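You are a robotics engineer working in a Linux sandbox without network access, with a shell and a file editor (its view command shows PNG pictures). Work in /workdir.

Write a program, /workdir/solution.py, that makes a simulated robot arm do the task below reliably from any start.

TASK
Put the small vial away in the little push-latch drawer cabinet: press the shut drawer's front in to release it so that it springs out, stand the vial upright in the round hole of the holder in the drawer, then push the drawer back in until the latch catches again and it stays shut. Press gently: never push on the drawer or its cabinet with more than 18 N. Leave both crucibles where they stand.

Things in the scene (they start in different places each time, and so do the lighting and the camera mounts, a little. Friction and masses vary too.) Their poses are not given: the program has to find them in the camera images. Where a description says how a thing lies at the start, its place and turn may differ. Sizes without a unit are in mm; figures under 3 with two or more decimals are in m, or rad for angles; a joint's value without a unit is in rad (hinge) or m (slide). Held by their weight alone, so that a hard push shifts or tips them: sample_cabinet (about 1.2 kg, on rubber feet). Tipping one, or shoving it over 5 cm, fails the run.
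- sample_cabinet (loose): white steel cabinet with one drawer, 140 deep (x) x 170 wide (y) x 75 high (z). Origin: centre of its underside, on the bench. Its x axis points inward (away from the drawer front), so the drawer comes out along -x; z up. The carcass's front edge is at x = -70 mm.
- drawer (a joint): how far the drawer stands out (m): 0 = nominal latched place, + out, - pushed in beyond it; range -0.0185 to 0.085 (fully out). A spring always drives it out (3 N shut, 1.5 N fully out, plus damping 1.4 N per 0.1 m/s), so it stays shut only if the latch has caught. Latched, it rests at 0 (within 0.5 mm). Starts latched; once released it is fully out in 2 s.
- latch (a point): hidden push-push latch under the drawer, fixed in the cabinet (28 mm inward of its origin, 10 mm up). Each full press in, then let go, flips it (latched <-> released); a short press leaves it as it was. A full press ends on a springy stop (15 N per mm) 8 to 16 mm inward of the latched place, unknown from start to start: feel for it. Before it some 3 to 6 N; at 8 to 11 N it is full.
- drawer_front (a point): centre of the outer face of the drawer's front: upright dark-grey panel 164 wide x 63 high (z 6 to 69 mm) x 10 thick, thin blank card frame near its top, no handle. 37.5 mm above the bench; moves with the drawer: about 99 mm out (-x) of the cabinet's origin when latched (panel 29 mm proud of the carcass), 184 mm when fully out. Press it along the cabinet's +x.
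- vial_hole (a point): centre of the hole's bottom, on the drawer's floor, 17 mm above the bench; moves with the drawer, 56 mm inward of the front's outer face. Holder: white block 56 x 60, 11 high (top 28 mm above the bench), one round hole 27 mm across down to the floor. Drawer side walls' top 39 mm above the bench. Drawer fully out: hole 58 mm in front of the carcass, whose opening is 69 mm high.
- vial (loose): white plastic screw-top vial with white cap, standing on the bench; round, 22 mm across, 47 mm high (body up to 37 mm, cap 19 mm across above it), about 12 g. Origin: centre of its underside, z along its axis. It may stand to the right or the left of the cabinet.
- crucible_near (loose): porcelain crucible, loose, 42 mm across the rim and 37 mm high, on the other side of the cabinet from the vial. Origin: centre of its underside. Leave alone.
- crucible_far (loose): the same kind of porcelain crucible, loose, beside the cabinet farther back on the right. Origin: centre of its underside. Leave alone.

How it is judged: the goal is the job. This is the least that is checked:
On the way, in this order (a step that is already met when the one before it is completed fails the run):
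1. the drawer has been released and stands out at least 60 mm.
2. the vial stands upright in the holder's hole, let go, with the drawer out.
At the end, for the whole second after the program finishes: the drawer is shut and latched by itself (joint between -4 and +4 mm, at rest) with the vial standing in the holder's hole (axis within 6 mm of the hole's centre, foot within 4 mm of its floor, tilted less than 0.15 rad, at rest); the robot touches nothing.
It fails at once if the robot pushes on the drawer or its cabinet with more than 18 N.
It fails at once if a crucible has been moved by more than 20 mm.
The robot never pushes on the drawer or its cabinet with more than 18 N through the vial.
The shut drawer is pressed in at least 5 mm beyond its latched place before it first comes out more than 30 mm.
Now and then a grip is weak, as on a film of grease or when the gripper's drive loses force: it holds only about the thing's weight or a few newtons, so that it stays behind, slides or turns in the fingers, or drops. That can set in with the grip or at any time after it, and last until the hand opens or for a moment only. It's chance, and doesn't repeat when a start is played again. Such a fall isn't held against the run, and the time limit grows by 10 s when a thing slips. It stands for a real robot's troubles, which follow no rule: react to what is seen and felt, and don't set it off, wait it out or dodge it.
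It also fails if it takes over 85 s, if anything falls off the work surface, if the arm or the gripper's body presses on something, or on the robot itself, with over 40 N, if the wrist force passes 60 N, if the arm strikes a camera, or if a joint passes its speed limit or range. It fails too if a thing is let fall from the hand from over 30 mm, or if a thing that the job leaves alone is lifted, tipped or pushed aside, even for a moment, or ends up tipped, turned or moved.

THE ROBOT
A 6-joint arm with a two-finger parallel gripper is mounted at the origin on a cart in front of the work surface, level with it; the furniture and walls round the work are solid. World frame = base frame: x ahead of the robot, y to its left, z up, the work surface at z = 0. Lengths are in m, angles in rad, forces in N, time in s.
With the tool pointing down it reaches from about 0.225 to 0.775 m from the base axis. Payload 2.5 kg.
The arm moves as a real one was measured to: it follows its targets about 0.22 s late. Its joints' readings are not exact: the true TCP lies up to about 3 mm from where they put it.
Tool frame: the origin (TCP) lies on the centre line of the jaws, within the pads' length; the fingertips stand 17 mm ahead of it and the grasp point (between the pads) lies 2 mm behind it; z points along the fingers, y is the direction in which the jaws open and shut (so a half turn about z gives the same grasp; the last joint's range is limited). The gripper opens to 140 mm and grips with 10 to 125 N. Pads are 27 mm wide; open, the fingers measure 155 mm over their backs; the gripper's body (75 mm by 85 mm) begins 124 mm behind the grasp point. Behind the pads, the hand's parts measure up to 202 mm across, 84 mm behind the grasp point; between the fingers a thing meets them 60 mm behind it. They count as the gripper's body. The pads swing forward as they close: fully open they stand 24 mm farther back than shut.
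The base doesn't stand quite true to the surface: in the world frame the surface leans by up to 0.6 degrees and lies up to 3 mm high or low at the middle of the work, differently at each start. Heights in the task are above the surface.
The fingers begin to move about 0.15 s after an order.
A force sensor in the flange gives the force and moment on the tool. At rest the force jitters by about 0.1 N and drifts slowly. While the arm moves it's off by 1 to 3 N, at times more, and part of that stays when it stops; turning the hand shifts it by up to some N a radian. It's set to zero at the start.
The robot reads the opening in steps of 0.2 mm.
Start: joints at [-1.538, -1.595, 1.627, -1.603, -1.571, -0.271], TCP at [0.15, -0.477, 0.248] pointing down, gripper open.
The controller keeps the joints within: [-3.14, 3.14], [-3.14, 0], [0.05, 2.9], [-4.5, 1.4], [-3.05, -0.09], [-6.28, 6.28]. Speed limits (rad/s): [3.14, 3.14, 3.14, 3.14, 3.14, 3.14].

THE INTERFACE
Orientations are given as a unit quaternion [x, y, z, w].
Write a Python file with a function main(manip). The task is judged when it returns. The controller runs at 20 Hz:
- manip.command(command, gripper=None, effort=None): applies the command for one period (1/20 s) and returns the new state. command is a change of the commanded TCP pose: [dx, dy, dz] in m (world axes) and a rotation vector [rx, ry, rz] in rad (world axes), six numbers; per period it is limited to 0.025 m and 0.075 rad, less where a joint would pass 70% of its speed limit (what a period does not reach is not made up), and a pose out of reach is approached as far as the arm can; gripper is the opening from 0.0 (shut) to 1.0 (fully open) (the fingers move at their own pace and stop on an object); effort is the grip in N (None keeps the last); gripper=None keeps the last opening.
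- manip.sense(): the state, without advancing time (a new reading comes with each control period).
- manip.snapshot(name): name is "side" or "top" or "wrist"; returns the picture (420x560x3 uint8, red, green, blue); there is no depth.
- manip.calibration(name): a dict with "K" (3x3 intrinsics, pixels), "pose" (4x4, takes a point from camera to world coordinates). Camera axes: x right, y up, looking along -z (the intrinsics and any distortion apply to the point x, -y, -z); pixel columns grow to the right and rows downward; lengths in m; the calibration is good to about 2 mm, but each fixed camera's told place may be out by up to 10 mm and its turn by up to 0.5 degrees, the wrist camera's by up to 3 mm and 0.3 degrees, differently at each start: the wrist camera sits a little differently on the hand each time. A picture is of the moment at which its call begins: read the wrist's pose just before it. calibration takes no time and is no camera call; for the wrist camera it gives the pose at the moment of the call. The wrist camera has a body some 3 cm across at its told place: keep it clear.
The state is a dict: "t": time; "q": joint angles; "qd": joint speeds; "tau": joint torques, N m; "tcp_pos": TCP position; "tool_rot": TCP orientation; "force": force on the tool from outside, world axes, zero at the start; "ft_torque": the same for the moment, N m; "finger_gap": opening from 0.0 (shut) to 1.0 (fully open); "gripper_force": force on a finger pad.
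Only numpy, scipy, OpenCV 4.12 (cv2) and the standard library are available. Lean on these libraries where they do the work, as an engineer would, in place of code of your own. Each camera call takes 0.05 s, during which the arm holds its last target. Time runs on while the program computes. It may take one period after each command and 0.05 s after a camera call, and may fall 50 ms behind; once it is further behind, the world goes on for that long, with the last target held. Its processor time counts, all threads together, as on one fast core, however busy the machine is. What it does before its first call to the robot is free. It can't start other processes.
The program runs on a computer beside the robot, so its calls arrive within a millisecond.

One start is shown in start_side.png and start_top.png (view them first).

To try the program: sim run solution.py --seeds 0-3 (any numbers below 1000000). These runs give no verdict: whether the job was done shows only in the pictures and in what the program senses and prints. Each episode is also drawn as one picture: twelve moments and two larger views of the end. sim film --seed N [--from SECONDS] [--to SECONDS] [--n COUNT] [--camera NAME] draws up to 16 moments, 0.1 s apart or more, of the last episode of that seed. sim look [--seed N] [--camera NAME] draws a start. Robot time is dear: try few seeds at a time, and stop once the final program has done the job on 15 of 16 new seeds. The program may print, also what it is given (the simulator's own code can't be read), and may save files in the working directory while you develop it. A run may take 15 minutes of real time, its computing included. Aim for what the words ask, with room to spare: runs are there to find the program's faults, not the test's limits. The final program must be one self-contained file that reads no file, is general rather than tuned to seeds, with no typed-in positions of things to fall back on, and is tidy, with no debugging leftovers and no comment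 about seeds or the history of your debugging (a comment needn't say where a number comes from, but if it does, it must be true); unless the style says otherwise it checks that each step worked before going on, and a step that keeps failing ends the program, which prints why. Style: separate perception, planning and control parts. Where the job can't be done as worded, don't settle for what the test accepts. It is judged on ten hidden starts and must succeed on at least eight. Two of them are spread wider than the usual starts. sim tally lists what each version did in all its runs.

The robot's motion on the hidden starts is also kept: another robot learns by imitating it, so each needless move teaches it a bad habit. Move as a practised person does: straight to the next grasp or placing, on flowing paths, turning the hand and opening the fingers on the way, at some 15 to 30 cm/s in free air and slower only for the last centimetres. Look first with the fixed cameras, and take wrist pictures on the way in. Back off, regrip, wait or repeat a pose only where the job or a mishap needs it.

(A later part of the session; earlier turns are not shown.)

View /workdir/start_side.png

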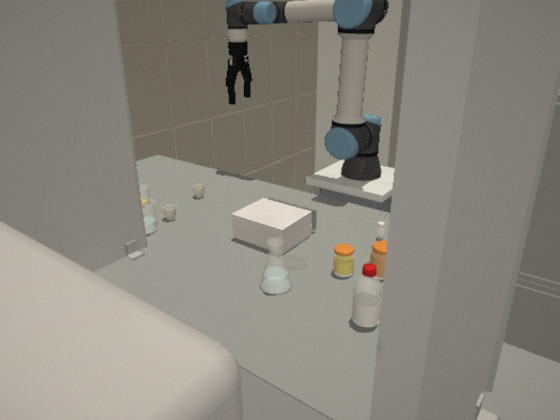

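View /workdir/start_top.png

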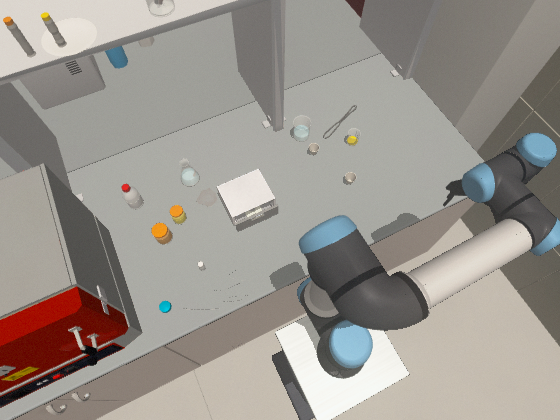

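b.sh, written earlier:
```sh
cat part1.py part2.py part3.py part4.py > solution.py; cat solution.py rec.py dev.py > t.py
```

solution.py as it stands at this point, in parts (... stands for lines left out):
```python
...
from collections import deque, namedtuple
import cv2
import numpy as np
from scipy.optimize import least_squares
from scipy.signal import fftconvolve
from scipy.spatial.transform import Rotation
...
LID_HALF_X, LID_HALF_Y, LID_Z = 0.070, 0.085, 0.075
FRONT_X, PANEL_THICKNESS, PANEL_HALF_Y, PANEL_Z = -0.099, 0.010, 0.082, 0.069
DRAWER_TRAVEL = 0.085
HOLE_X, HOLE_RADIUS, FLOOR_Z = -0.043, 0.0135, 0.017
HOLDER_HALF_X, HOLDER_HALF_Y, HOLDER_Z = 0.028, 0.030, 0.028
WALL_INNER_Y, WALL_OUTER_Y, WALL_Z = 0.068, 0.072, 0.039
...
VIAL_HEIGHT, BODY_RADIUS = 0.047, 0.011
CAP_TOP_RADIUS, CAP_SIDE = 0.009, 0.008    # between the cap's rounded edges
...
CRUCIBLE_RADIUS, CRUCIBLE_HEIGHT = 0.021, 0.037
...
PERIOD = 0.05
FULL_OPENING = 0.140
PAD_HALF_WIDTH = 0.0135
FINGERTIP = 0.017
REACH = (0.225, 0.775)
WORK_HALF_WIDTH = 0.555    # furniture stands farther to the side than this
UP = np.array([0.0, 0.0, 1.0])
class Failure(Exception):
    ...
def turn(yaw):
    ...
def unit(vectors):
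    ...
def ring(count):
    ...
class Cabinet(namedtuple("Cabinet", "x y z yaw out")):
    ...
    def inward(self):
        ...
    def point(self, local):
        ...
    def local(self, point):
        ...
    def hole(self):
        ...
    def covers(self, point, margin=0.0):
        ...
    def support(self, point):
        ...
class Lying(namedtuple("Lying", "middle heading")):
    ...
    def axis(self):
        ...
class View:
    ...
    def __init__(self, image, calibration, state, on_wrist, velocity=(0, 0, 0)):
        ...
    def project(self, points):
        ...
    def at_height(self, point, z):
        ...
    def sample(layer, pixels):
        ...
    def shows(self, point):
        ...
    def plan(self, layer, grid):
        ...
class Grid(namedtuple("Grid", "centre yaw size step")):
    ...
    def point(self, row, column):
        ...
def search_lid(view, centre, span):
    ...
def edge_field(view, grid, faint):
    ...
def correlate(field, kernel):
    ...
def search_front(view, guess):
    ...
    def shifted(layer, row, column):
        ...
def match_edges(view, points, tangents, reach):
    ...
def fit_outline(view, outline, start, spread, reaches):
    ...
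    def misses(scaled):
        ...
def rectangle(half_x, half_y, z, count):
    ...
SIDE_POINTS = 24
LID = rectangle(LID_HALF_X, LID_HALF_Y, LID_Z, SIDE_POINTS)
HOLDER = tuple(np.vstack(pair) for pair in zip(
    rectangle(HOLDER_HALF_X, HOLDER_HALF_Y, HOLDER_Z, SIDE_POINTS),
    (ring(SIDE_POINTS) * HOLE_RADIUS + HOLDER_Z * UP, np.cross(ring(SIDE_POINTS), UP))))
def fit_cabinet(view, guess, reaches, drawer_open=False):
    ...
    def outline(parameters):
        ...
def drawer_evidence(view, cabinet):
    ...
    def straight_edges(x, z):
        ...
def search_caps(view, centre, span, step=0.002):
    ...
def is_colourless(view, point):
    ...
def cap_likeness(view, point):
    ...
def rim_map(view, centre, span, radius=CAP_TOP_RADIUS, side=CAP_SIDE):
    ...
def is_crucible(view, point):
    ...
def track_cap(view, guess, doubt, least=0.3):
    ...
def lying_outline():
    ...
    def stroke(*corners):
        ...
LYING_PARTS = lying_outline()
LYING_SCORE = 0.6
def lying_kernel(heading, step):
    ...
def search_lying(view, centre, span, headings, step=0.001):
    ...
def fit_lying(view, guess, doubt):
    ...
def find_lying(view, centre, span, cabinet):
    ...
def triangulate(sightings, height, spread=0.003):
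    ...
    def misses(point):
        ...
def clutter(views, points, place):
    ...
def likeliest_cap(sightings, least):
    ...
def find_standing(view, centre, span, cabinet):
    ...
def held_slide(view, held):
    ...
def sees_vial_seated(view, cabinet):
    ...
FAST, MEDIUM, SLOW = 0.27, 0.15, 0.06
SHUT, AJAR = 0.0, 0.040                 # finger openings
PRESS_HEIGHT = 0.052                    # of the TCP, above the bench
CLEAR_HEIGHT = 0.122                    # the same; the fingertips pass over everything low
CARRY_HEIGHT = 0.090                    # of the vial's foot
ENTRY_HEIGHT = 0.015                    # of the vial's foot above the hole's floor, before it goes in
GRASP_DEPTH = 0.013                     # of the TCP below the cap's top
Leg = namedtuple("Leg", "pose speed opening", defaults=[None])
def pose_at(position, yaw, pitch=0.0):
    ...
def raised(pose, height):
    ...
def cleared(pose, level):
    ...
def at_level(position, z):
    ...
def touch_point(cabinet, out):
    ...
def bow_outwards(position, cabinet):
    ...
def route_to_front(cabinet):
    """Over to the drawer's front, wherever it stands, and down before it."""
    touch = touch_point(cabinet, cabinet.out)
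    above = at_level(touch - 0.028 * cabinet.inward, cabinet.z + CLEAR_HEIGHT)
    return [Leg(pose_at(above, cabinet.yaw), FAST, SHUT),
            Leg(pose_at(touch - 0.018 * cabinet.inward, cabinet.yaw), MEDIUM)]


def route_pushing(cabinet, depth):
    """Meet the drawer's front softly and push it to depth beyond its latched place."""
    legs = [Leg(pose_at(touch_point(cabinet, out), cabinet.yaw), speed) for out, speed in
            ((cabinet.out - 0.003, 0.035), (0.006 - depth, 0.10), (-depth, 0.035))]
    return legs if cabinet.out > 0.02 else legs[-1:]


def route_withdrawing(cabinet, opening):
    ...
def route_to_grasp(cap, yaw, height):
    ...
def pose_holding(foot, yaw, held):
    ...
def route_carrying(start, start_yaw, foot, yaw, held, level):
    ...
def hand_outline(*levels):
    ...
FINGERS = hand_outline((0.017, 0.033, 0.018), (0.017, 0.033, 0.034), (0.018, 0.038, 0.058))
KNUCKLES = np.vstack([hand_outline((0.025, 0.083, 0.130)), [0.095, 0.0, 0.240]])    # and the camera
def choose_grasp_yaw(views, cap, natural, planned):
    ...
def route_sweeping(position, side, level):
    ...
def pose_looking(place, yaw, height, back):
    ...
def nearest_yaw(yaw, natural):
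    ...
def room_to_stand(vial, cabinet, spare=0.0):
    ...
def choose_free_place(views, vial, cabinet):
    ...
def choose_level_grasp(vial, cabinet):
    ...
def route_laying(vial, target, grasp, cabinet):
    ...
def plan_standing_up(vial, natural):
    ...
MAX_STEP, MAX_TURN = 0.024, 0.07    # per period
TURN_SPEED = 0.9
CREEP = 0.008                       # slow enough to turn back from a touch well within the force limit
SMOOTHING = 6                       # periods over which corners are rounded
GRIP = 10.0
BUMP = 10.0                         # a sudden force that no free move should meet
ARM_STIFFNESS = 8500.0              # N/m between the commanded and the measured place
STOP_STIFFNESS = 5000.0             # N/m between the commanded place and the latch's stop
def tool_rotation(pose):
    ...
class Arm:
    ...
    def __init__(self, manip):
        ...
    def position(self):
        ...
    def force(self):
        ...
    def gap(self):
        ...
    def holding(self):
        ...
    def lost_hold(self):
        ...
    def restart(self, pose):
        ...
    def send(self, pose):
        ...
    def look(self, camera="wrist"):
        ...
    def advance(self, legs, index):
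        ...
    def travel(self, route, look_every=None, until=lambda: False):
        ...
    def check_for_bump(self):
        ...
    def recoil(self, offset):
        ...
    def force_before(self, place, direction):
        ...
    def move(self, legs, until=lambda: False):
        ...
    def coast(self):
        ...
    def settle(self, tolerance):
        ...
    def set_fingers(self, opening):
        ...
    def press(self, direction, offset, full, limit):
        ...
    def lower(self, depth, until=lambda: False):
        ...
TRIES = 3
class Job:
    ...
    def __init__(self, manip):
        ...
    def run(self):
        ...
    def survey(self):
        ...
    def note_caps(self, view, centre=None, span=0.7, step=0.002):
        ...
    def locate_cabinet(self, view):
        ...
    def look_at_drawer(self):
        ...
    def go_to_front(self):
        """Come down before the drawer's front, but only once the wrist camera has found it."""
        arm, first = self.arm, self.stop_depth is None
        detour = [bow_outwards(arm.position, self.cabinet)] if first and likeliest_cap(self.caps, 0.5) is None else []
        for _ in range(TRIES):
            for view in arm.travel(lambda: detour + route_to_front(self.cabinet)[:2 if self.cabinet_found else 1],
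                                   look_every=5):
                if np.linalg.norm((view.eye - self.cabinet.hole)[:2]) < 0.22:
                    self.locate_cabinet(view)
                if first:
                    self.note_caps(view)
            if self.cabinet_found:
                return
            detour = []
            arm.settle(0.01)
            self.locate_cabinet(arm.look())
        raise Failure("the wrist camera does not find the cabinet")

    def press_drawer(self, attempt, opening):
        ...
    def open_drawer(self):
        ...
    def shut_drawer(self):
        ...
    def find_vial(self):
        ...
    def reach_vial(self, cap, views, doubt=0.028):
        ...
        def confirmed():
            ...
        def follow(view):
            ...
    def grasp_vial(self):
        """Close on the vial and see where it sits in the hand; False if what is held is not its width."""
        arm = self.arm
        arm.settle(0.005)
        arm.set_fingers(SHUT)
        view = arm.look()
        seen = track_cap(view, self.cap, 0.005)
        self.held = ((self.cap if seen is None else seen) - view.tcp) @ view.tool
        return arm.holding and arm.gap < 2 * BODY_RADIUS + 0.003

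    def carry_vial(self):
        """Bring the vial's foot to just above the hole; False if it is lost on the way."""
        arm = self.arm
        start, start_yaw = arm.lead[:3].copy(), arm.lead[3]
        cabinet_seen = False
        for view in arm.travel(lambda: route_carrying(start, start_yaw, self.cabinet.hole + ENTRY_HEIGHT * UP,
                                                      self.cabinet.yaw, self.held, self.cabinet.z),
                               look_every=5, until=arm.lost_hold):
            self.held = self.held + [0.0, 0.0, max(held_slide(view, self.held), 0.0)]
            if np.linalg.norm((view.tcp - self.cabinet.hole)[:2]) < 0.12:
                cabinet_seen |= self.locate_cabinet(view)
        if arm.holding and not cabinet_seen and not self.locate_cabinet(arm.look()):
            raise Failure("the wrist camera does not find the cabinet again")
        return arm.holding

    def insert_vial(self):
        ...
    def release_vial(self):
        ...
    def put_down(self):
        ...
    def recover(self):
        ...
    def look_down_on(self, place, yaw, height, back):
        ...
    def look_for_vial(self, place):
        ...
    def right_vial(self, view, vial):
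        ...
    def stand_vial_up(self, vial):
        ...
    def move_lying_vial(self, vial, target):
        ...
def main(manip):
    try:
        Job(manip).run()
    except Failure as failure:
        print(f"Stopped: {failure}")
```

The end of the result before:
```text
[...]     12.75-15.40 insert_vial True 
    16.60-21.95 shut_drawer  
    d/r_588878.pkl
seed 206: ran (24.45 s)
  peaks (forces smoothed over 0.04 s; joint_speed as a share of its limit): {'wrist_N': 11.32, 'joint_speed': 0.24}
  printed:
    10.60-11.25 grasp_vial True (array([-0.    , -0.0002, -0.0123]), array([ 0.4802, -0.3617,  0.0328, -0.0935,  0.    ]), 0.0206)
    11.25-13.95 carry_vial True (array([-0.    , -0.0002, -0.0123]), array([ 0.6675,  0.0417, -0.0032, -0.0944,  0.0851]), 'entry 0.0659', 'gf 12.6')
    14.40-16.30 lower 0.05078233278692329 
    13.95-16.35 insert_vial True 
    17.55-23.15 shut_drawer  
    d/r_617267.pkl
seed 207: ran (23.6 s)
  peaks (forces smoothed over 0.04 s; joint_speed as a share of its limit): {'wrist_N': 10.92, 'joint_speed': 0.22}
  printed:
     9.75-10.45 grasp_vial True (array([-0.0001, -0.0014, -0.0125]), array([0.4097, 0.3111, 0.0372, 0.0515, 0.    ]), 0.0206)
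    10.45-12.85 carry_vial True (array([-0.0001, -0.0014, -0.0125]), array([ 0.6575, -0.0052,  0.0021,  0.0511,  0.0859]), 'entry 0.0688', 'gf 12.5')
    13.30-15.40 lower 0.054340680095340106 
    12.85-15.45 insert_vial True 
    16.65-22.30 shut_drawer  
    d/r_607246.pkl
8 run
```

```bash
cd /workdir; python3 - <<'E'
import pickle,numpy as np,cv2
W=[];Pl=[]
for f in '586550 644078 583561 631893 587023 588878 617267 607246'.split():
    L,I,N=pickle.load(open('d/r_%s.pkl'%f,'rb'))
    W.append(np.vstack([I[-3][1][0:240,160:400],I[-1][1][0:240,160:400]]))
    T=np.array([l[2]['t'] for l in L]);P=np.array([l[2]['tcp_pos'] for l in L]);v=np.linalg.norm(np.diff(P,axis=0),axis=1)/np.diff(T)
    if len(Pl)<3:
        im=np.full((260,1920,3),255,'u1')
        for t in range(25):cv2.line(im,(t*80,0),(t*80,260),(220,220,220));cv2.putText(im,str(t),(t*80,12),0,.4,(0,0,0))
        cv2.polylines(im,[np.c_[T[1:]*80,255-v*700].astype('i4')],False,(255,0,0),2);cv2.polylines(im,[np.c_[T*80,255-P[:,2]*900].astype('i4')],False,(0,0,255),1);Pl.append(im)
cv2.imwrite('a.png',np.vstack([np.hstack(W)]+Pl)[...,::-1])
E
```

View /workdir/a.png

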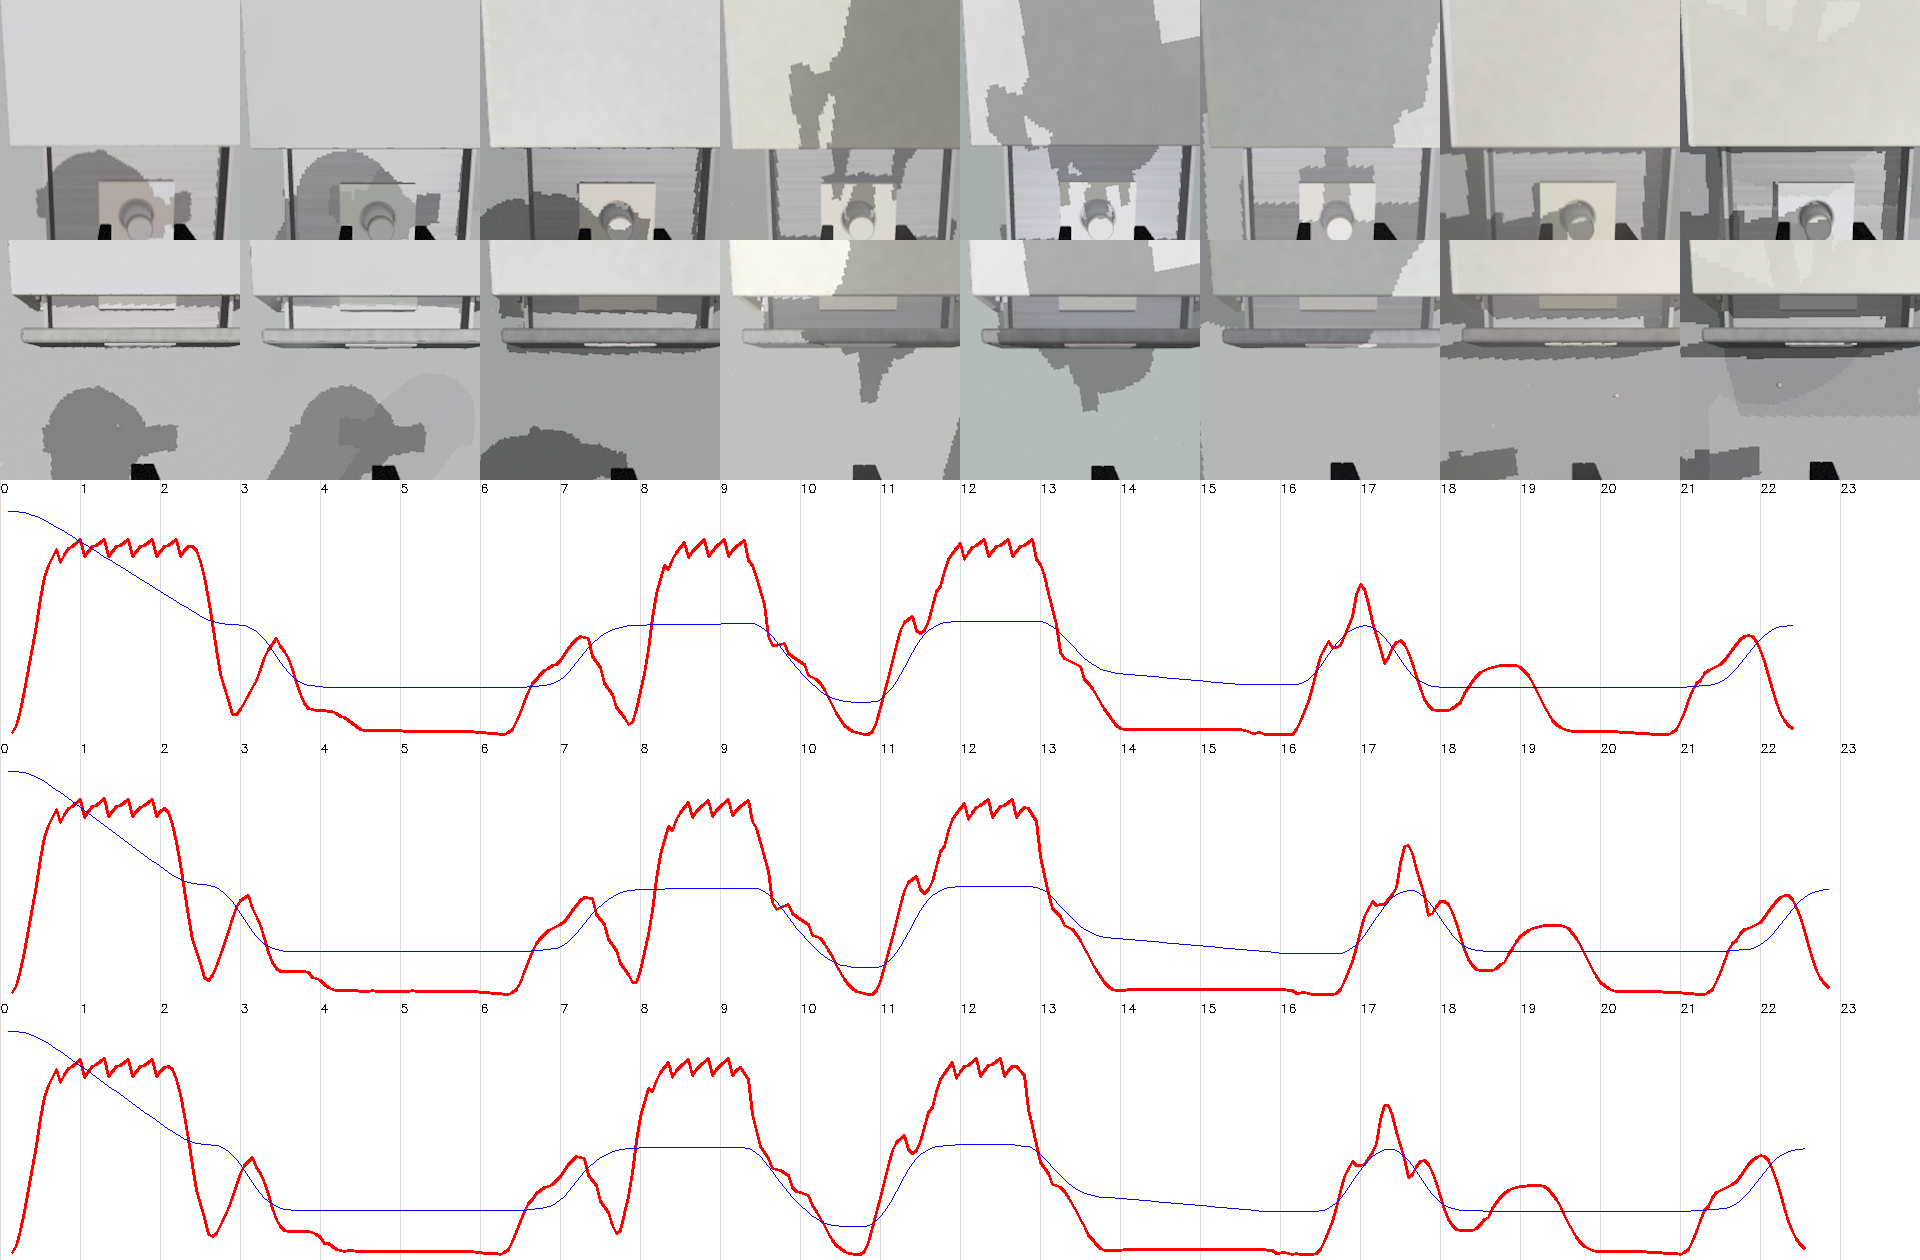

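```bash
cd /workdir; python3 - <<'E'
s=open('part2.py').read()
s=s.replace("def route_pushing(",'''def route_arriving(cabinet):
    """The same from afar, by way of a higher point from which the camera sees all the cabinet's front."""
    above, before = route_to_front(cabinet)
    return [above._replace(pose=raised(above.pose, 0.04)), Leg(raised(above.pose, -0.015), MEDIUM), before]


def route_pushing(''')
open('part2.py','w').write(s)
s=open('part4.py').read()
s=s.replace('''        for _ in range(TRIES):
            for view in arm.travel(lambda: detour + route_to_front(self.cabinet)[:2 if self.cabinet_found else 1],
                                   look_every=5):
''','''
        def route():
            legs = detour + (route_arriving if first else route_to_front)(self.cabinet)
            return legs if self.cabinet_found else legs[:-1]

        for _ in range(TRIES):
            for view in arm.travel(route, look_every=4):
''').replace('''            if self.cabinet_found:
                return
            detour = []
            arm.settle(0.01)
            self.locate_cabinet(arm.look())
''','''            if self.cabinet_found:
                return
            detour = []
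''')
s=s.replace('''        arm = self.arm
        place = arm.position
        if arm.holding:''','''        print("The vial slipped or did not go in; taking it up again.")
        arm = self.arm
        place = arm.position
        if arm.holding:''')
s=s.replace('''        print(f"Stopped: {failure}")''','''        print(f"Stopped: {failure}")
    else:
        print("Done: the vial is in its holder and the drawer is latched.")''')
open('part4.py','w').write(s)
E
sh b.sh; awk 'length>120' solution.py; sed -n '/^# Planning/,/^# The job/p' solution.py; sim run solution.py --seeds 300-307 | grep -v drawn
```

```text
# Planning
# ----------------------------------------------------------------------------

FAST, MEDIUM, SLOW = 0.27, 0.15, 0.06
SHUT, AJAR = 0.0, 0.040                 # finger openings
PRESS_HEIGHT = 0.052                    # of the TCP, above the bench
CLEAR_HEIGHT = 0.122                    # the same; the fingertips pass over everything low
CARRY_HEIGHT = 0.090                    # of the vial's foot
ENTRY_HEIGHT = 0.015                    # of the vial's foot above the hole's floor, before it goes in
GRASP_DEPTH = 0.013                     # of the TCP below the cap's top

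Leg = namedtuple("Leg", "pose speed opening", defaults=[None])


def pose_at(position, yaw, pitch=0.0):
    return np.array([*position, yaw, pitch])


def raised(pose, height):
    return pose + [0.0, 0.0, height, 0.0, 0.0]


def cleared(pose, level):
    """A pose raised, if need be, to where the fingertips pass over everything low."""
    return raised(pose, max(0.0, level + CLEAR_HEIGHT - pose[2]))


def at_level(position, z):
    return np.array([position[0], position[1], z])


def touch_point(cabinet, out):
    """Where the TCP is when the fingers' edge touches the front of a drawer that far out."""
    return cabinet.point([FRONT_X - out - PAD_HALF_WIDTH, 0.0, PRESS_HEIGHT])


def bow_outwards(position, cabinet):
    """A leg that keeps the way to the cabinet out over the bench, so that the camera sees all that side."""
    bearing = (np.arctan2(position[1], position[0]) + np.arctan2(cabinet.y, cabinet.x)) / 2
    return Leg(pose_at(turn(bearing) @ [np.mean(REACH) + 0.02, 0.0, position[2]], bearing), FAST, SHUT)


def route_to_front(cabinet):
    """Over to the drawer's front, wherever it stands, and down before it."""
    touch = touch_point(cabinet, cabinet.out)
    above = at_level(touch - 0.028 * cabinet.inward, cabinet.z + CLEAR_HEIGHT)
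    return [Leg(pose_at(above, cabinet.yaw), FAST, SHUT),
            Leg(pose_at(touch - 0.018 * cabinet.inward, cabinet.yaw), MEDIUM)]


def route_arriving(cabinet):
    """The same from afar, by way of a higher point from which the camera sees all the cabinet's front."""
    above, before = route_to_front(cabinet)
    return [above._replace(pose=raised(above.pose, 0.04)), Leg(raised(above.pose, -0.015), MEDIUM), before]


def route_pushing(cabinet, depth):
    """Meet the drawer's front softly and push it to depth beyond its latched place."""
    legs = [Leg(pose_at(touch_point(cabinet, out), cabinet.yaw), speed) for out, speed in
            ((cabinet.out - 0.003, 0.035), (0.006 - depth, 0.10), (-depth, 0.035))]
    return legs if cabinet.out > 0.02 else legs[-1:]


def route_withdrawing(cabinet, opening):
    """Back and up from the front, to where the camera looks into an open drawer."""
    back = touch_point(cabinet, 0.035) + 0.004 * UP
    vantage = at_level(touch_point(cabinet, 0.080), cabinet.z + CLEAR_HEIGHT)
    return [Leg(pose_at(back, cabinet.yaw), 0.10), Leg(pose_at(vantage, cabinet.yaw), MEDIUM, opening)]


def route_to_grasp(cap, yaw, height):
    """Over to a standing vial, whose cap is at about a height, and down round it."""
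    return [Leg(pose_at(at_level(cap, height + CLEAR_HEIGHT - VIAL_HEIGHT), yaw), FAST, AJAR),
            Leg(pose_at(cap + 0.025 * UP, yaw), MEDIUM),
            Leg(pose_at(cap - GRASP_DEPTH * UP, yaw), 0.08)]


def pose_holding(foot, yaw, held):
    """The pose that puts the vial's foot at a place, its cap being at held in the tool's frame."""
    return pose_at(foot + VIAL_HEIGHT * UP - tool_rotation(pose_at(foot, yaw)).apply(held), yaw)


def route_carrying(start, start_yaw, foot, yaw, held, level):
    """Lift the held vial and bring its foot to a place."""
    end = pose_holding(foot, yaw, held)
    over = raised(end, level + CARRY_HEIGHT - foot[2])
    return [Leg(pose_at(at_level(start, over[2]), start_yaw), 0.18), Leg(over, FAST),
            Leg(raised(end, 0.015), 0.12), Leg(end, SLOW)]


def hand_outline(*levels):
    """Points just outside the hand, from its half sizes (x, y) at heights z above the bench."""
    return np.array([(u * half_x, side * half_y, z) for half_x, half_y, z in levels
                     for side in (-1, 1) for u in (-1, 0, 1)])


FINGERS = hand_outline((0.017, 0.033, 0.018), (0.017, 0.033, 0.034), (0.018, 0.038, 0.058))
KNUCKLES = np.vstack([hand_outline((0.025, 0.083, 0.130)), [0.095, 0.0, 0.240]])    # and the camera


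def choose_grasp_yaw(views, cap, natural, planned):
    """The turn of the hand that keeps it clear of the vial's neighbours, with the least turning."""
    yaws = natural + np.linspace(-1.5, 1.5, 21)
    fingers, knuckles = (np.array([points @ turn(yaw).T + cap - VIAL_HEIGHT * UP for yaw in yaws])
                         for points in (FINGERS, KNUCKLES))
    cost = clutter(views, fingers.reshape(-1, 3), cap).reshape(len(yaws), -1).sum(axis=1)
    cost = cost + 500 * np.maximum(np.abs(knuckles[..., 1]).max(axis=1) - WORK_HALF_WIDTH, 0)
    cost += 2.5 * np.abs(yaws - natural) + 0.5 * (np.abs(yaws - planned) > 0.08)
    return yaws[cost.argmin()]


def route_sweeping(position, side, level):
    """Along an arc over the bench, to its left (side 1) or right (-1), with the camera facing outwards."""
    bearings = np.linspace(np.arctan2(position[1], position[0]), 0.7 * side, 5)[1:]
    return [Leg(pose_at(turn(bearing) @ [np.mean(REACH), 0.0, level + 0.24], bearing / 2), FAST)
            for bearing in bearings]


def pose_looking(place, yaw, height, back):
    """A pose back of a place, from which the camera sees it with the fingers out of the way."""
    return pose_at(at_level(place - back * turn(yaw)[:, 0], height), yaw)


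def nearest_yaw(yaw, natural):
    """Of the two turns of the hand that give the same grasp, the one nearer to natural."""
    return natural + (yaw - natural + np.pi / 2) % np.pi - np.pi / 2


def room_to_stand(vial, cabinet, spare=0.0):
    """Whether the hand can lean over both ends of a lying vial."""
    along, across = np.meshgrid(np.linspace(-0.11, 0.11, 9), np.linspace(-0.075, 0.075, 5))
    swept = vial.middle + np.column_stack([along.ravel(), across.ravel(), 0 * along.ravel()]) @ turn(vial.heading).T
    wrists = vial.middle + np.outer([-0.235, 0.235], vial.axis)
    # Nearer to the base than this the arm would fold onto itself.
    distances = np.hypot(wrists[:, 0], wrists[:, 1])
    return (0.36 + spare < distances.min() and distances.max() < 0.76 - spare
            and np.abs(wrists[:, 1]).max() < WORK_HALF_WIDTH - 0.08 - spare
            and not cabinet.covers(swept, spare).any())


def choose_free_place(views, vial, cabinet):
    """A bare place on the bench, near a vial, and a way to lie there with room to be stood up."""
    patch = np.vstack([radius * ring(10) for radius in (0.03, 0.05, 0.075)])
    best = (np.inf, None)
    for bearing in np.arange(-0.6, 0.61, 0.075):
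        for radius in (0.43, 0.47, 0.51, 0.55):
            middle = turn(bearing) @ [radius, 0.0, cabinet.z + BODY_RADIUS]
            ways = (Lying(middle, vial.heading + twist) for twist in sorted(np.arange(-6, 6) * np.pi / 12, key=abs))
            way = next((way for way in ways if room_to_stand(way, cabinet, 0.02)), None)
            if way is not None:
                cost = clutter(views, middle + patch, middle).sum() + 10 * np.linalg.norm(middle - vial.middle)
                best = min(best, (cost + abs(way.heading - vial.heading), way), key=lambda choice: choice[0])
    if best[1] is None:
        raise Failure("there is no free place on the bench for the vial")
    return best[1]


def choose_level_grasp(vial, cabinet):
    """A grasp from above on a lying vial, across it or end to end: (fingertips' pose, opening).

    It is the one that keeps the fingers farthest from the drawer and the carcass.
    """
    front, hole = FRONT_X - cabinet.out, HOLE_X - cabinet.out
    # Obstacles as (least x, least y, most x, most y, thickness of a finger at their height).
    boxes = [(front, -PANEL_HALF_Y, front + PANEL_THICKNESS, PANEL_HALF_Y, 0.014),
             (-LID_HALF_X, -LID_HALF_Y, LID_HALF_X, LID_HALF_Y, 0.018),
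             (front, WALL_INNER_Y, 0.0, WALL_OUTER_Y, 0.008), (front, -WALL_OUTER_Y, 0.0, -WALL_INNER_Y, 0.008)]
    tips = vial.middle[2] - 0.006
    if cabinet.covers(vial.middle) and tips < cabinet.z + HOLDER_Z:
        boxes.append((hole - HOLDER_HALF_X, -HOLDER_HALF_Y, hole + HOLDER_HALF_X, HOLDER_HALF_Y, 0.008))
    along, outwards, side = (axis.ravel() for axis in
                             np.meshgrid(np.linspace(-1, 1, 9), np.linspace(0.2, 1, 7), [-1, 1]))
    choices = []
    for twist, width, middle in ((0.0, 2 * BODY_RADIUS, -0.006), (np.pi / 2, VIAL_HEIGHT, 0.0)):
        yaw = nearest_yaw(vial.heading + twist, cabinet.yaw)
        for shift in np.linspace(-0.008, 0.008, 9):
            for spare in (0.008, 0.012, 0.018):
                centre = vial.middle + middle * vial.axis + shift * turn(yaw)[:, 0]
                room = spare / 2
                for *box, thickness in boxes:
                    fingers = np.column_stack([along * PAD_HALF_WIDTH,
                                               side * (width / 2 + outwards * (spare / 2 + thickness)), 0 * side])
                    points = cabinet.local(centre + fingers @ turn(yaw).T)[:, :2]
                    room = min(room, np.maximum(box[:2] - points, points - box[2:]).max(axis=1).min())
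                if room > 0.001:
                    merit = room - 0.15 * abs(shift) - 0.001 * twist
                    choices.append((merit, pose_at(at_level(centre, tips), yaw), width + spare))
    if not choices:
        raise Failure("the fallen vial lies wedged where the fingers cannot get round it")
    return max(choices, key=lambda choice: choice[0])[1:]


def route_laying(vial, target, grasp, cabinet):
    """Carry a lying vial, held at a pose, to just above where it is to lie."""
    twist = nearest_yaw(target.heading - vial.heading, cabinet.yaw - grasp[3])
    end = pose_at(target.middle + turn(twist) @ (grasp[:3] - vial.middle), grasp[3] + twist)
    return [Leg(cleared(grasp, cabinet.z), MEDIUM), Leg(cleared(end, cabinet.z), FAST), Leg(raised(end, 0.012), 0.10)]


def plan_standing_up(vial, natural):
    """Poses that take a lying vial with the hand leaning over its cap, and that hold it upright there."""
    yaw = nearest_yaw(vial.heading, natural)
    lean = np.pi / 4 * np.sign(np.cos(yaw - vial.heading))
    # The pads' lowest corner is at the bench, beside the vial's shoulder.
    corner = vial.middle + 0.003 * vial.axis - BODY_RADIUS * UP
    taking = pose_at(corner, yaw, lean)
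    taking[:3] -= tool_rotation(taking).apply([np.sign(lean) * PAD_HALF_WIDTH, 0.0, FINGERTIP])
    foot = tool_rotation(taking).inv().apply(vial.middle - vial.axis * VIAL_HEIGHT / 2 - taking[:3])
    standing = pose_at(vial.middle - BODY_RADIUS * UP, yaw, -lean)
    standing[:3] -= tool_rotation(standing).apply(foot)
    return taking, standing


# ----------------------------------------------------------------------------
# Control
# ----------------------------------------------------------------------------

MAX_STEP, MAX_TURN = 0.024, 0.07    # per period
TURN_SPEED = 0.9
CREEP = 0.008                       # slow enough to turn back from a touch well within the force limit
SMOOTHING = 6                       # periods over which corners are rounded
GRIP = 10.0
BUMP = 10.0                         # a sudden force that no free move should meet
ARM_STIFFNESS = 8500.0              # N/m between the commanded and the measured place
STOP_STIFFNESS = 5000.0             # N/m between the commanded place and the latch's stop


def tool_rotation(pose):
    return Rotation.from_euler("ZYX", [pose[3], pose[4], np.pi])


class Arm:
    """Drives the tool through poses [x, y, z, yaw, pitch]; pitch 0 points down.

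    A lead point runs along the route and the command is its moving average, so
    corners are rounded and a route may change while it is being followed.
    """

    def __init__(self, manip):
        self.manip = manip
        self.state = manip.sense()
        rotation = Rotation.from_quat(self.state["tool_rot"])
        self.sent_position, self.sent_rotation = self.position, rotation
        self.opening = self.gap
        self.history = deque(maxlen=100)
        self.usual_force, self.velocity = self.force, np.zeros(3)
        self.restart(np.array([*self.position, *rotation.as_euler("ZYX")[:2]]))

    @property
    def position(self):
        return np.array(self.state["tcp_pos"], float)

    @property
    def force(self):
        return np.array(self.state["force"], float)

    @property
    def gap(self):
        return self.state["finger_gap"] * FULL_OPENING

    @property
    def holding(self):
        return self.opening == SHUT and self.gap > 0.014

    def lost_hold(self):
        return not self.holding

    def restart(self, pose):
        self.lead = pose.copy()
        self.trail = deque([pose.copy()] * SMOOTHING, maxlen=SMOOTHING)

    def send(self, pose):
        """Command one period's motion towards a pose."""
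        step = pose[:3] - self.sent_position
        step *= MAX_STEP / max(np.linalg.norm(step), MAX_STEP)
        twist = (tool_rotation(pose) * self.sent_rotation.inv()).as_rotvec()
        twist *= MAX_TURN / max(np.linalg.norm(twist), MAX_TURN)
        place, time = self.position, self.state["t"]
        self.state = self.manip.command([*step, *twist], self.opening / FULL_OPENING, GRIP)
        self.velocity = (self.position - place) / max(self.state["t"] - time, PERIOD)
        self.sent_position = self.sent_position + step
        self.sent_rotation = Rotation.from_rotvec(twist) * self.sent_rotation
        self.history.append((self.position, self.force))

    def look(self, camera="wrist"):
        state, calibration = self.manip.sense(), self.manip.calibration(camera)
        return View(self.manip.snapshot(camera), calibration, state, camera == "wrist", self.velocity)

    def advance(self, legs, index):
        """Move the lead point on by one period; returns the index of the leg it is then on."""
        time = PERIOD
        while index < len(legs) and time > 0:
            leg = legs[index]
            if leg.opening is not None:
                self.opening = leg.opening
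            rest = leg.pose - self.lead
            needed = max(np.linalg.norm(rest[:3]) / leg.speed, np.linalg.norm(rest[3:]) / TURN_SPEED)
            self.lead = self.lead + rest * (time / max(needed, time))
            index += needed <= time
            time -= needed
        self.trail.append(self.lead)
        return index

    def travel(self, route, look_every=None, until=lambda: False):
        """Follow route() -> legs, asked anew each period; yields wrist views taken on the way.

        Ends with the arm still moving, so that the next route flows on from it.
        """
        index = count = 0
        while index < len(legs := route()) and not until():
            index = self.advance(legs, index)
            pose = np.mean(self.trail, axis=0)
            count += 1
            self.check_for_bump()
            if look_every and count % look_every == 0:
                # The target is held while the picture is taken, so it goes half a period ahead.
                index = self.advance(legs, index)
                self.send((pose + np.mean(self.trail, axis=0)) / 2)
                yield self.look()
            else:
                self.send(pose)

    def check_for_bump(self):
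        load = self.force - self.usual_force
        if np.linalg.norm(load) < 6.0:
            self.usual_force += 0.2 * load
        elif np.linalg.norm(load) > BUMP and load @ unit(self.lead[:3] - self.position) < -4.0:
            self.recoil(unit(load) * 0.015)
            raise Failure("the hand met something it did not expect")

    def recoil(self, offset):
        """Turn back at once, to a place offset from where the tool is."""
        self.restart(np.array([*(self.position + offset), *self.lead[3:]]))
        self.send(self.lead)

    def force_before(self, place, direction):
        """The sensor's offset: what it read in the last free stretch before a place."""
        places, forces = (np.array(column) for column in zip(*self.history))
        free = np.flatnonzero((place - places) @ direction > 0.004)
        return np.median(forces[free[-5:]], axis=0) if len(free) else forces[0]

    def move(self, legs, until=lambda: False):
        for _ in self.travel(lambda: legs, until=until):
            pass

    def coast(self):
        """One period with the lead point at rest."""
        self.trail.append(self.lead)
        self.send(np.mean(self.trail, axis=0))

    def settle(self, tolerance):
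        """Let the tool catch up with the lead point."""
        for _ in range(30):
            if np.linalg.norm(self.position - self.lead[:3]) < tolerance:
                return
            self.coast()

    def set_fingers(self, opening):
        """Open or close the fingers and wait until they have stopped."""
        self.opening = opening
        for count in range(40):
            before = self.gap
            self.coast()
            if count >= 4 and abs(self.gap - before) < 0.0003:
                return

    def press(self, direction, offset, full, limit):
        """Feel on along a level direction until the force is full or the tool reaches limit.

        The command never leads the tool by more than would give just over the
        full force, so the arm's lag cannot drive it past. Returns the force.
        """
        for _ in range(SMOOTHING - 1):
            self.coast()
            if (offset - self.force) @ direction > 7.0:
                break
        pose = np.array([*self.sent_position, *self.lead[3:]])
        firm_from = None
        for _ in range(160):
            load = self.force - offset
            push, depth = -load @ direction, self.position @ direction
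            if push > 7.5 and firm_from is None:
                firm_from = depth
            sliding = firm_from is not None and depth - firm_from > 0.0025
            if push > full or np.linalg.norm(load) > 14.5 or sliding or depth > limit @ direction:
                break
            lead = push / ARM_STIFFNESS + (full + 1.2 - push) / STOP_STIFFNESS
            ahead = pose[:3] @ direction - depth
            pose[:3] += direction * (lead - ahead if push > 7.0 and ahead > 0.003 else max(lead - ahead, 0.00006))
            pose[2] += 1.5e-5 * load[2]    # yield to the pads' friction
            self.send(pose)
        self.restart(pose)
        return push

    def lower(self, depth, until=lambda: False):
        """Creep down by up to depth; returns the tool's height at first touch, or None."""
        pose = np.array([*self.sent_position, *self.lead[3:]])
        top, bottom = self.position[2], self.position[2] - depth
        while self.position[2] > bottom and pose[2] > bottom - 0.004 and not until():
            pose[2] -= CREEP * PERIOD
            self.send(pose)
            forces = np.array([force for _, force in self.history][-11:])
            loads = forces[-3:] - np.median(forces[:-3], axis=0)
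            lasting = top - self.position[2] > 0.003 and loads[:, 2].min() > 1.0
            if lasting or loads[-1, 2] > 2.5 or np.linalg.norm(loads[-1]) > 6.0:
                height = self.position[2]
                self.recoil(0.002 * UP)
                self.restart(np.array([*pose[:2], height + 0.0003, *pose[3:]]))
                self.coast()
                return height
        self.restart(pose)
        return None


# ----------------------------------------------------------------------------
# The job
seed 300: ran (24.1 s)
  peaks (forces smoothed over 0.04 s; joint_speed as a share of its limit): {'wrist_N': 11.63, 'joint_speed': 0.25}
  printed:
    Done: the vial is in its holder and the drawer is latched.
seed 301: ran (24.8 s)
  peaks (forces smoothed over 0.04 s; joint_speed as a share of its limit): {'wrist_N': 11.38, 'joint_speed': 0.21}
  printed:
    Done: the vial is in its holder and the drawer is latched.
seed 302: ran (23.6 s)
  peaks (forces smoothed over 0.04 s; joint_speed as a share of its limit): {'wrist_N': 11.41, 'joint_speed': 0.24}
  printed:
    Done: the vial is in its holder and the drawer is latched.
seed 303: ran (23.65 s)
  peaks (forces smoothed over 0.04 s; joint_speed as a share of its limit): {'wrist_N': 11.15, 'joint_speed': 0.25}
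  printed:
    Done: the vial is in its holder and the drawer is latched.
seed 304: ran (23.4 s)
  peaks (forces smoothed over 0.04 s; joint_speed as a share of its limit): {'wrist_N': 11.57, 'joint_speed': 0.24}
  printed:
    Done: the vial is in its holder and the drawer is latched.
seed 305: ran (22.9 s)
  peaks (forces smoothed over 0.04 s; joint_speed as a share of its limit): {'wrist_N': 11.23, 'joint_speed': 0.26}
  printed:
    Done: the vial is in its holder and the drawer is latched.
seed 306: ran (22.35 s)
  peaks (forces smoothed over 0.04 s; joint_speed as a share of its limit): {'wrist_N': 11.7, 'joint_speed': 0.25}
  printed:
    Done: the vial is in its holder and the drawer is latched.
seed 307: ran (22.4 s)
  peaks (forces smoothed over 0.04 s; joint_speed as a share of its limit): {'wrist_N': 10.94, 'joint_speed': 0.22}
  printed:
    Done: the vial is in its holder and the drawer is latched.
8 run
```

```bash
cd /workdir; sim run solution.py --seeds 308-315 | grep -v drawn; python3 - <<'E'
import glob,cv2,numpy as np,os
W=[]
for s in range(300,316):
    f=max(glob.glob('pics/film_*_%d.png'%s),key=os.path.getmtime);im=cv2.resize(cv2.imread(f)[675:],(640,240),interpolation=cv2.INTER_AREA);cv2.putText(im,str(s),(5,230),0,.7,(0,255,255),2);W.append(im)
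W+=[W[0]*0]*2
cv2.imwrite('a.png',np.vstack([np.hstack(W[i:i+3]) for i in range(0,18,3)]))
E
sim tally | tail -8
```

View /workdir/a.png

```text
seed 308: ran (21.85 s)
  peaks (forces smoothed over 0.04 s; joint_speed as a share of its limit): {'wrist_N': 10.95, 'joint_speed': 0.23}
  printed:
    Done: the vial is in its holder and the drawer is latched.
seed 309: ran (23.35 s)
  peaks (forces smoothed over 0.04 s; joint_speed as a share of its limit): {'wrist_N': 11.09, 'joint_speed': 0.26}
  printed:
    Done: the vial is in its holder and the drawer is latched.
seed 310: ran (24.05 s)
  peaks (forces smoothed over 0.04 s; joint_speed as a share of its limit): {'wrist_N': 10.63, 'joint_speed': 0.25}
  printed:
    Done: the vial is in its holder and the drawer is latched.
seed 311: ran (21.3 s)
  peaks (forces smoothed over 0.04 s; joint_speed as a share of its limit): {'wrist_N': 10.67, 'joint_speed': 0.19}
  printed:
    Done: the vial is in its holder and the drawer is latched.
seed 312: ran (22.75 s)
  peaks (forces smoothed over 0.04 s; joint_speed as a share of its limit): {'wrist_N': 11.13, 'joint_speed': 0.24}
  printed:
    Done: the vial is in its holder and the drawer is latched.
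seed 313: ran (23.25 s)
  peaks (forces smoothed over 0.04 s; joint_speed as a share of its limit): {'wrist_N': 12.15, 'joint_speed': 0.2}
  printed:
    Done: the vial is in its holder and the drawer is latched.
seed 314: ran (22.35 s)
  peaks (forces smoothed over 0.04 s; joint_speed as a share of its limit): {'wrist_N': 11.36, 'joint_speed': 0.24}
  printed:
    Done: the vial is in its holder and the drawer is latched.
seed 315: ran (24.45 s)
  peaks (forces smoothed over 0.04 s; joint_speed as a share of its limit): {'wrist_N': 11.18, 'joint_speed': 0.23}
  printed:
    Done: the vial is in its holder and the drawer is latched.
8 run
version 9, ti.py: 4 runs, on seeds 49-52; peak wrist force 24 N, highest fall 34 mm, largest shift of a thing to be left alone 114 mm
version 10, t.py: 8 runs, on seeds 100-107; peak wrist force 12 N, highest fall 0 mm, largest shift of a thing to be left alone 0 mm
version 11, tb.py: 2 runs, on seeds 41-42; peak wrist force 11 N, highest fall 0 mm, largest shift of a thing to be left alone 0 mm
version 12, ti.py: 4 runs, on seeds 110-113; peak wrist force 13 N, highest fall 40 mm, largest shift of a thing to be left alone 0 mm
version 13, ti.py: 1 runs, on seeds 114; peak wrist force 13 N, highest fall 0 mm, largest shift of a thing to be left alone 0 mm
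version 14, ti.py: 1 runs, on seeds 114; peak wrist force 13 N, highest fall 0 mm, largest shift of a thing to be left alone 0 mm
version 15, t.py: 8 runs, on seeds 200-207; peak wrist force 12 N, highest fall 0 mm, largest shift of a thing to be left alone 0 mm
version 16, solution.py as it stands: 16 runs, on seeds 300-315; peak wrist force 12 N, highest fall 0 mm, largest shift of a thing to be left alone 0 mm
```

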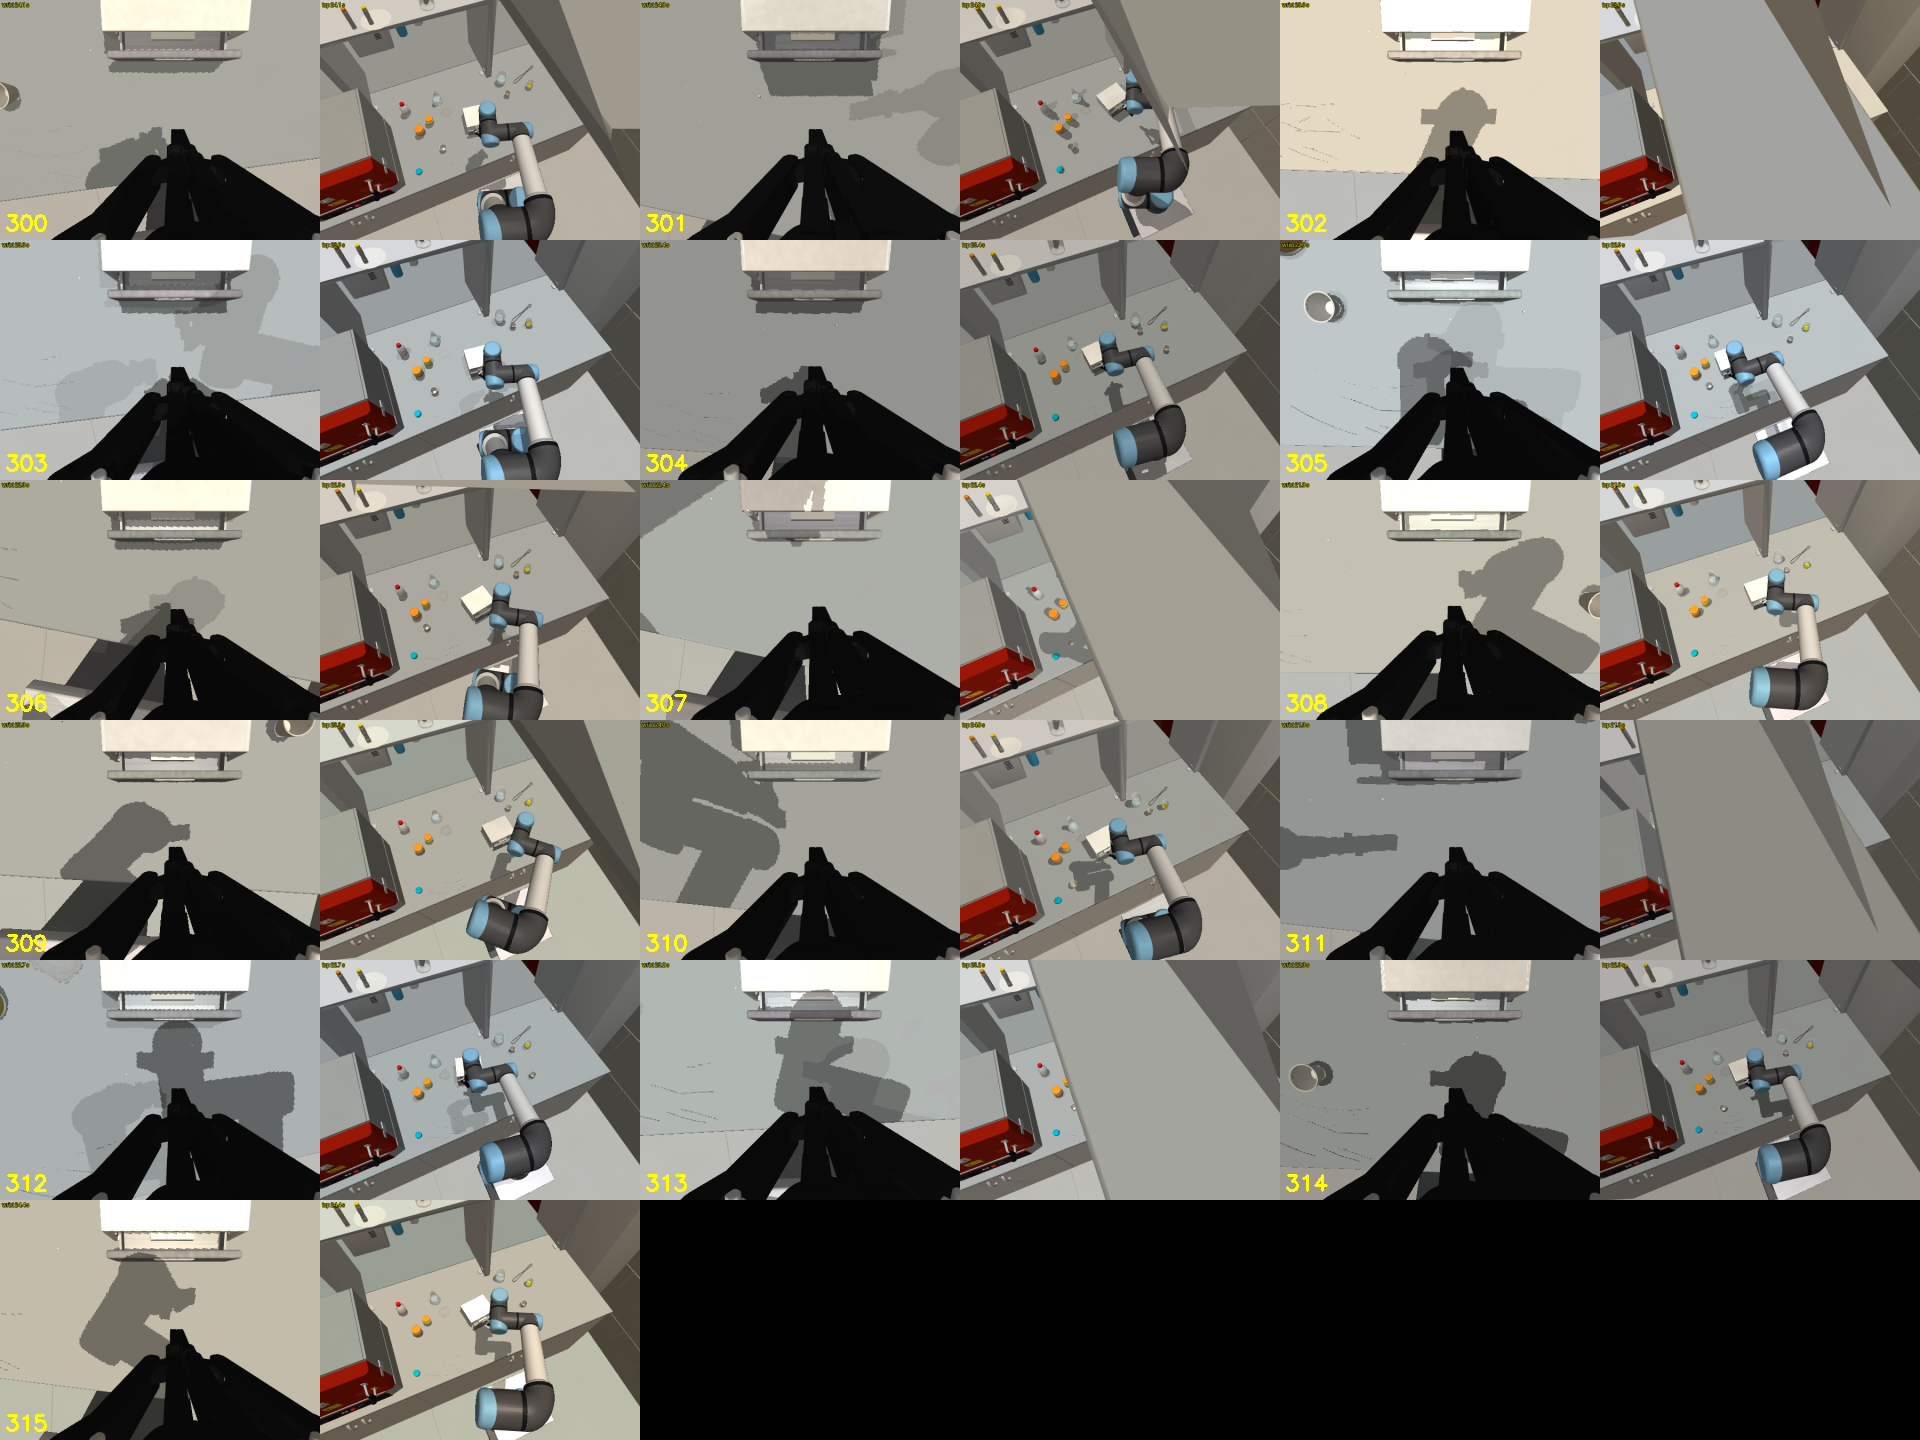

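```bash
cd /workdir && sim tally | tail -40; python3 -m py_compile solution.py && wc -l solution.py; grep -nE "seed|open\(|imwrite|debug" solution.py
```

```text
versions 1-4: 14 runs
version 5, e3.py: 8 runs, on seeds 20-23,44-47; peak wrist force 11 N, highest fall 51 mm, largest shift of a thing to be left alone 0 mm
version 6, t.py: 4 runs, on seeds 20-23; peak wrist force 11 N, highest fall 0 mm, largest shift of a thing to be left alone 0 mm
version 7, ti.py: 4 runs, on seeds 44-47; peak wrist force 15 N, highest fall 51 mm, largest shift of a thing to be left alone 0 mm
version 8, ti.py: 4 runs, on seeds 45-48; peak wrist force 13 N, highest fall 52 mm, largest shift of a thing to be left alone 0 mm
version 9, ti.py: 4 runs, on seeds 49-52; peak wrist force 24 N, highest fall 34 mm, largest shift of a thing to be left alone 114 mm
version 10, t.py: 8 runs, on seeds 100-107; peak wrist force 12 N, highest fall 0 mm, largest shift of a thing to be left alone 0 mm
version 11, tb.py: 2 runs, on seeds 41-42; peak wrist force 11 N, highest fall 0 mm, largest shift of a thing to be left alone 0 mm
version 12, ti.py: 4 runs, on seeds 110-113; peak wrist force 13 N, highest fall 40 mm, largest shift of a thing to be left alone 0 mm
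version 13, ti.py: 1 runs, on seeds 114; peak wrist force 13 N, highest fall 0 mm, largest shift of a thing to be left alone 0 mm
version 14, ti.py: 1 runs, on seeds 114; peak wrist force 13 N, highest fall 0 mm, largest shift of a thing to be left alone 0 mm
version 15, t.py: 8 runs, on seeds 200-207; peak wrist force 12 N, highest fall 0 mm, largest shift of a thing to be left alone 0 mm
version 16, solution.py as it stands: 16 runs, on seeds 300-315; peak wrist force 12 N, highest fall 0 mm, largest shift of a thing to be left alone 0 mm
1304 solution.py
```

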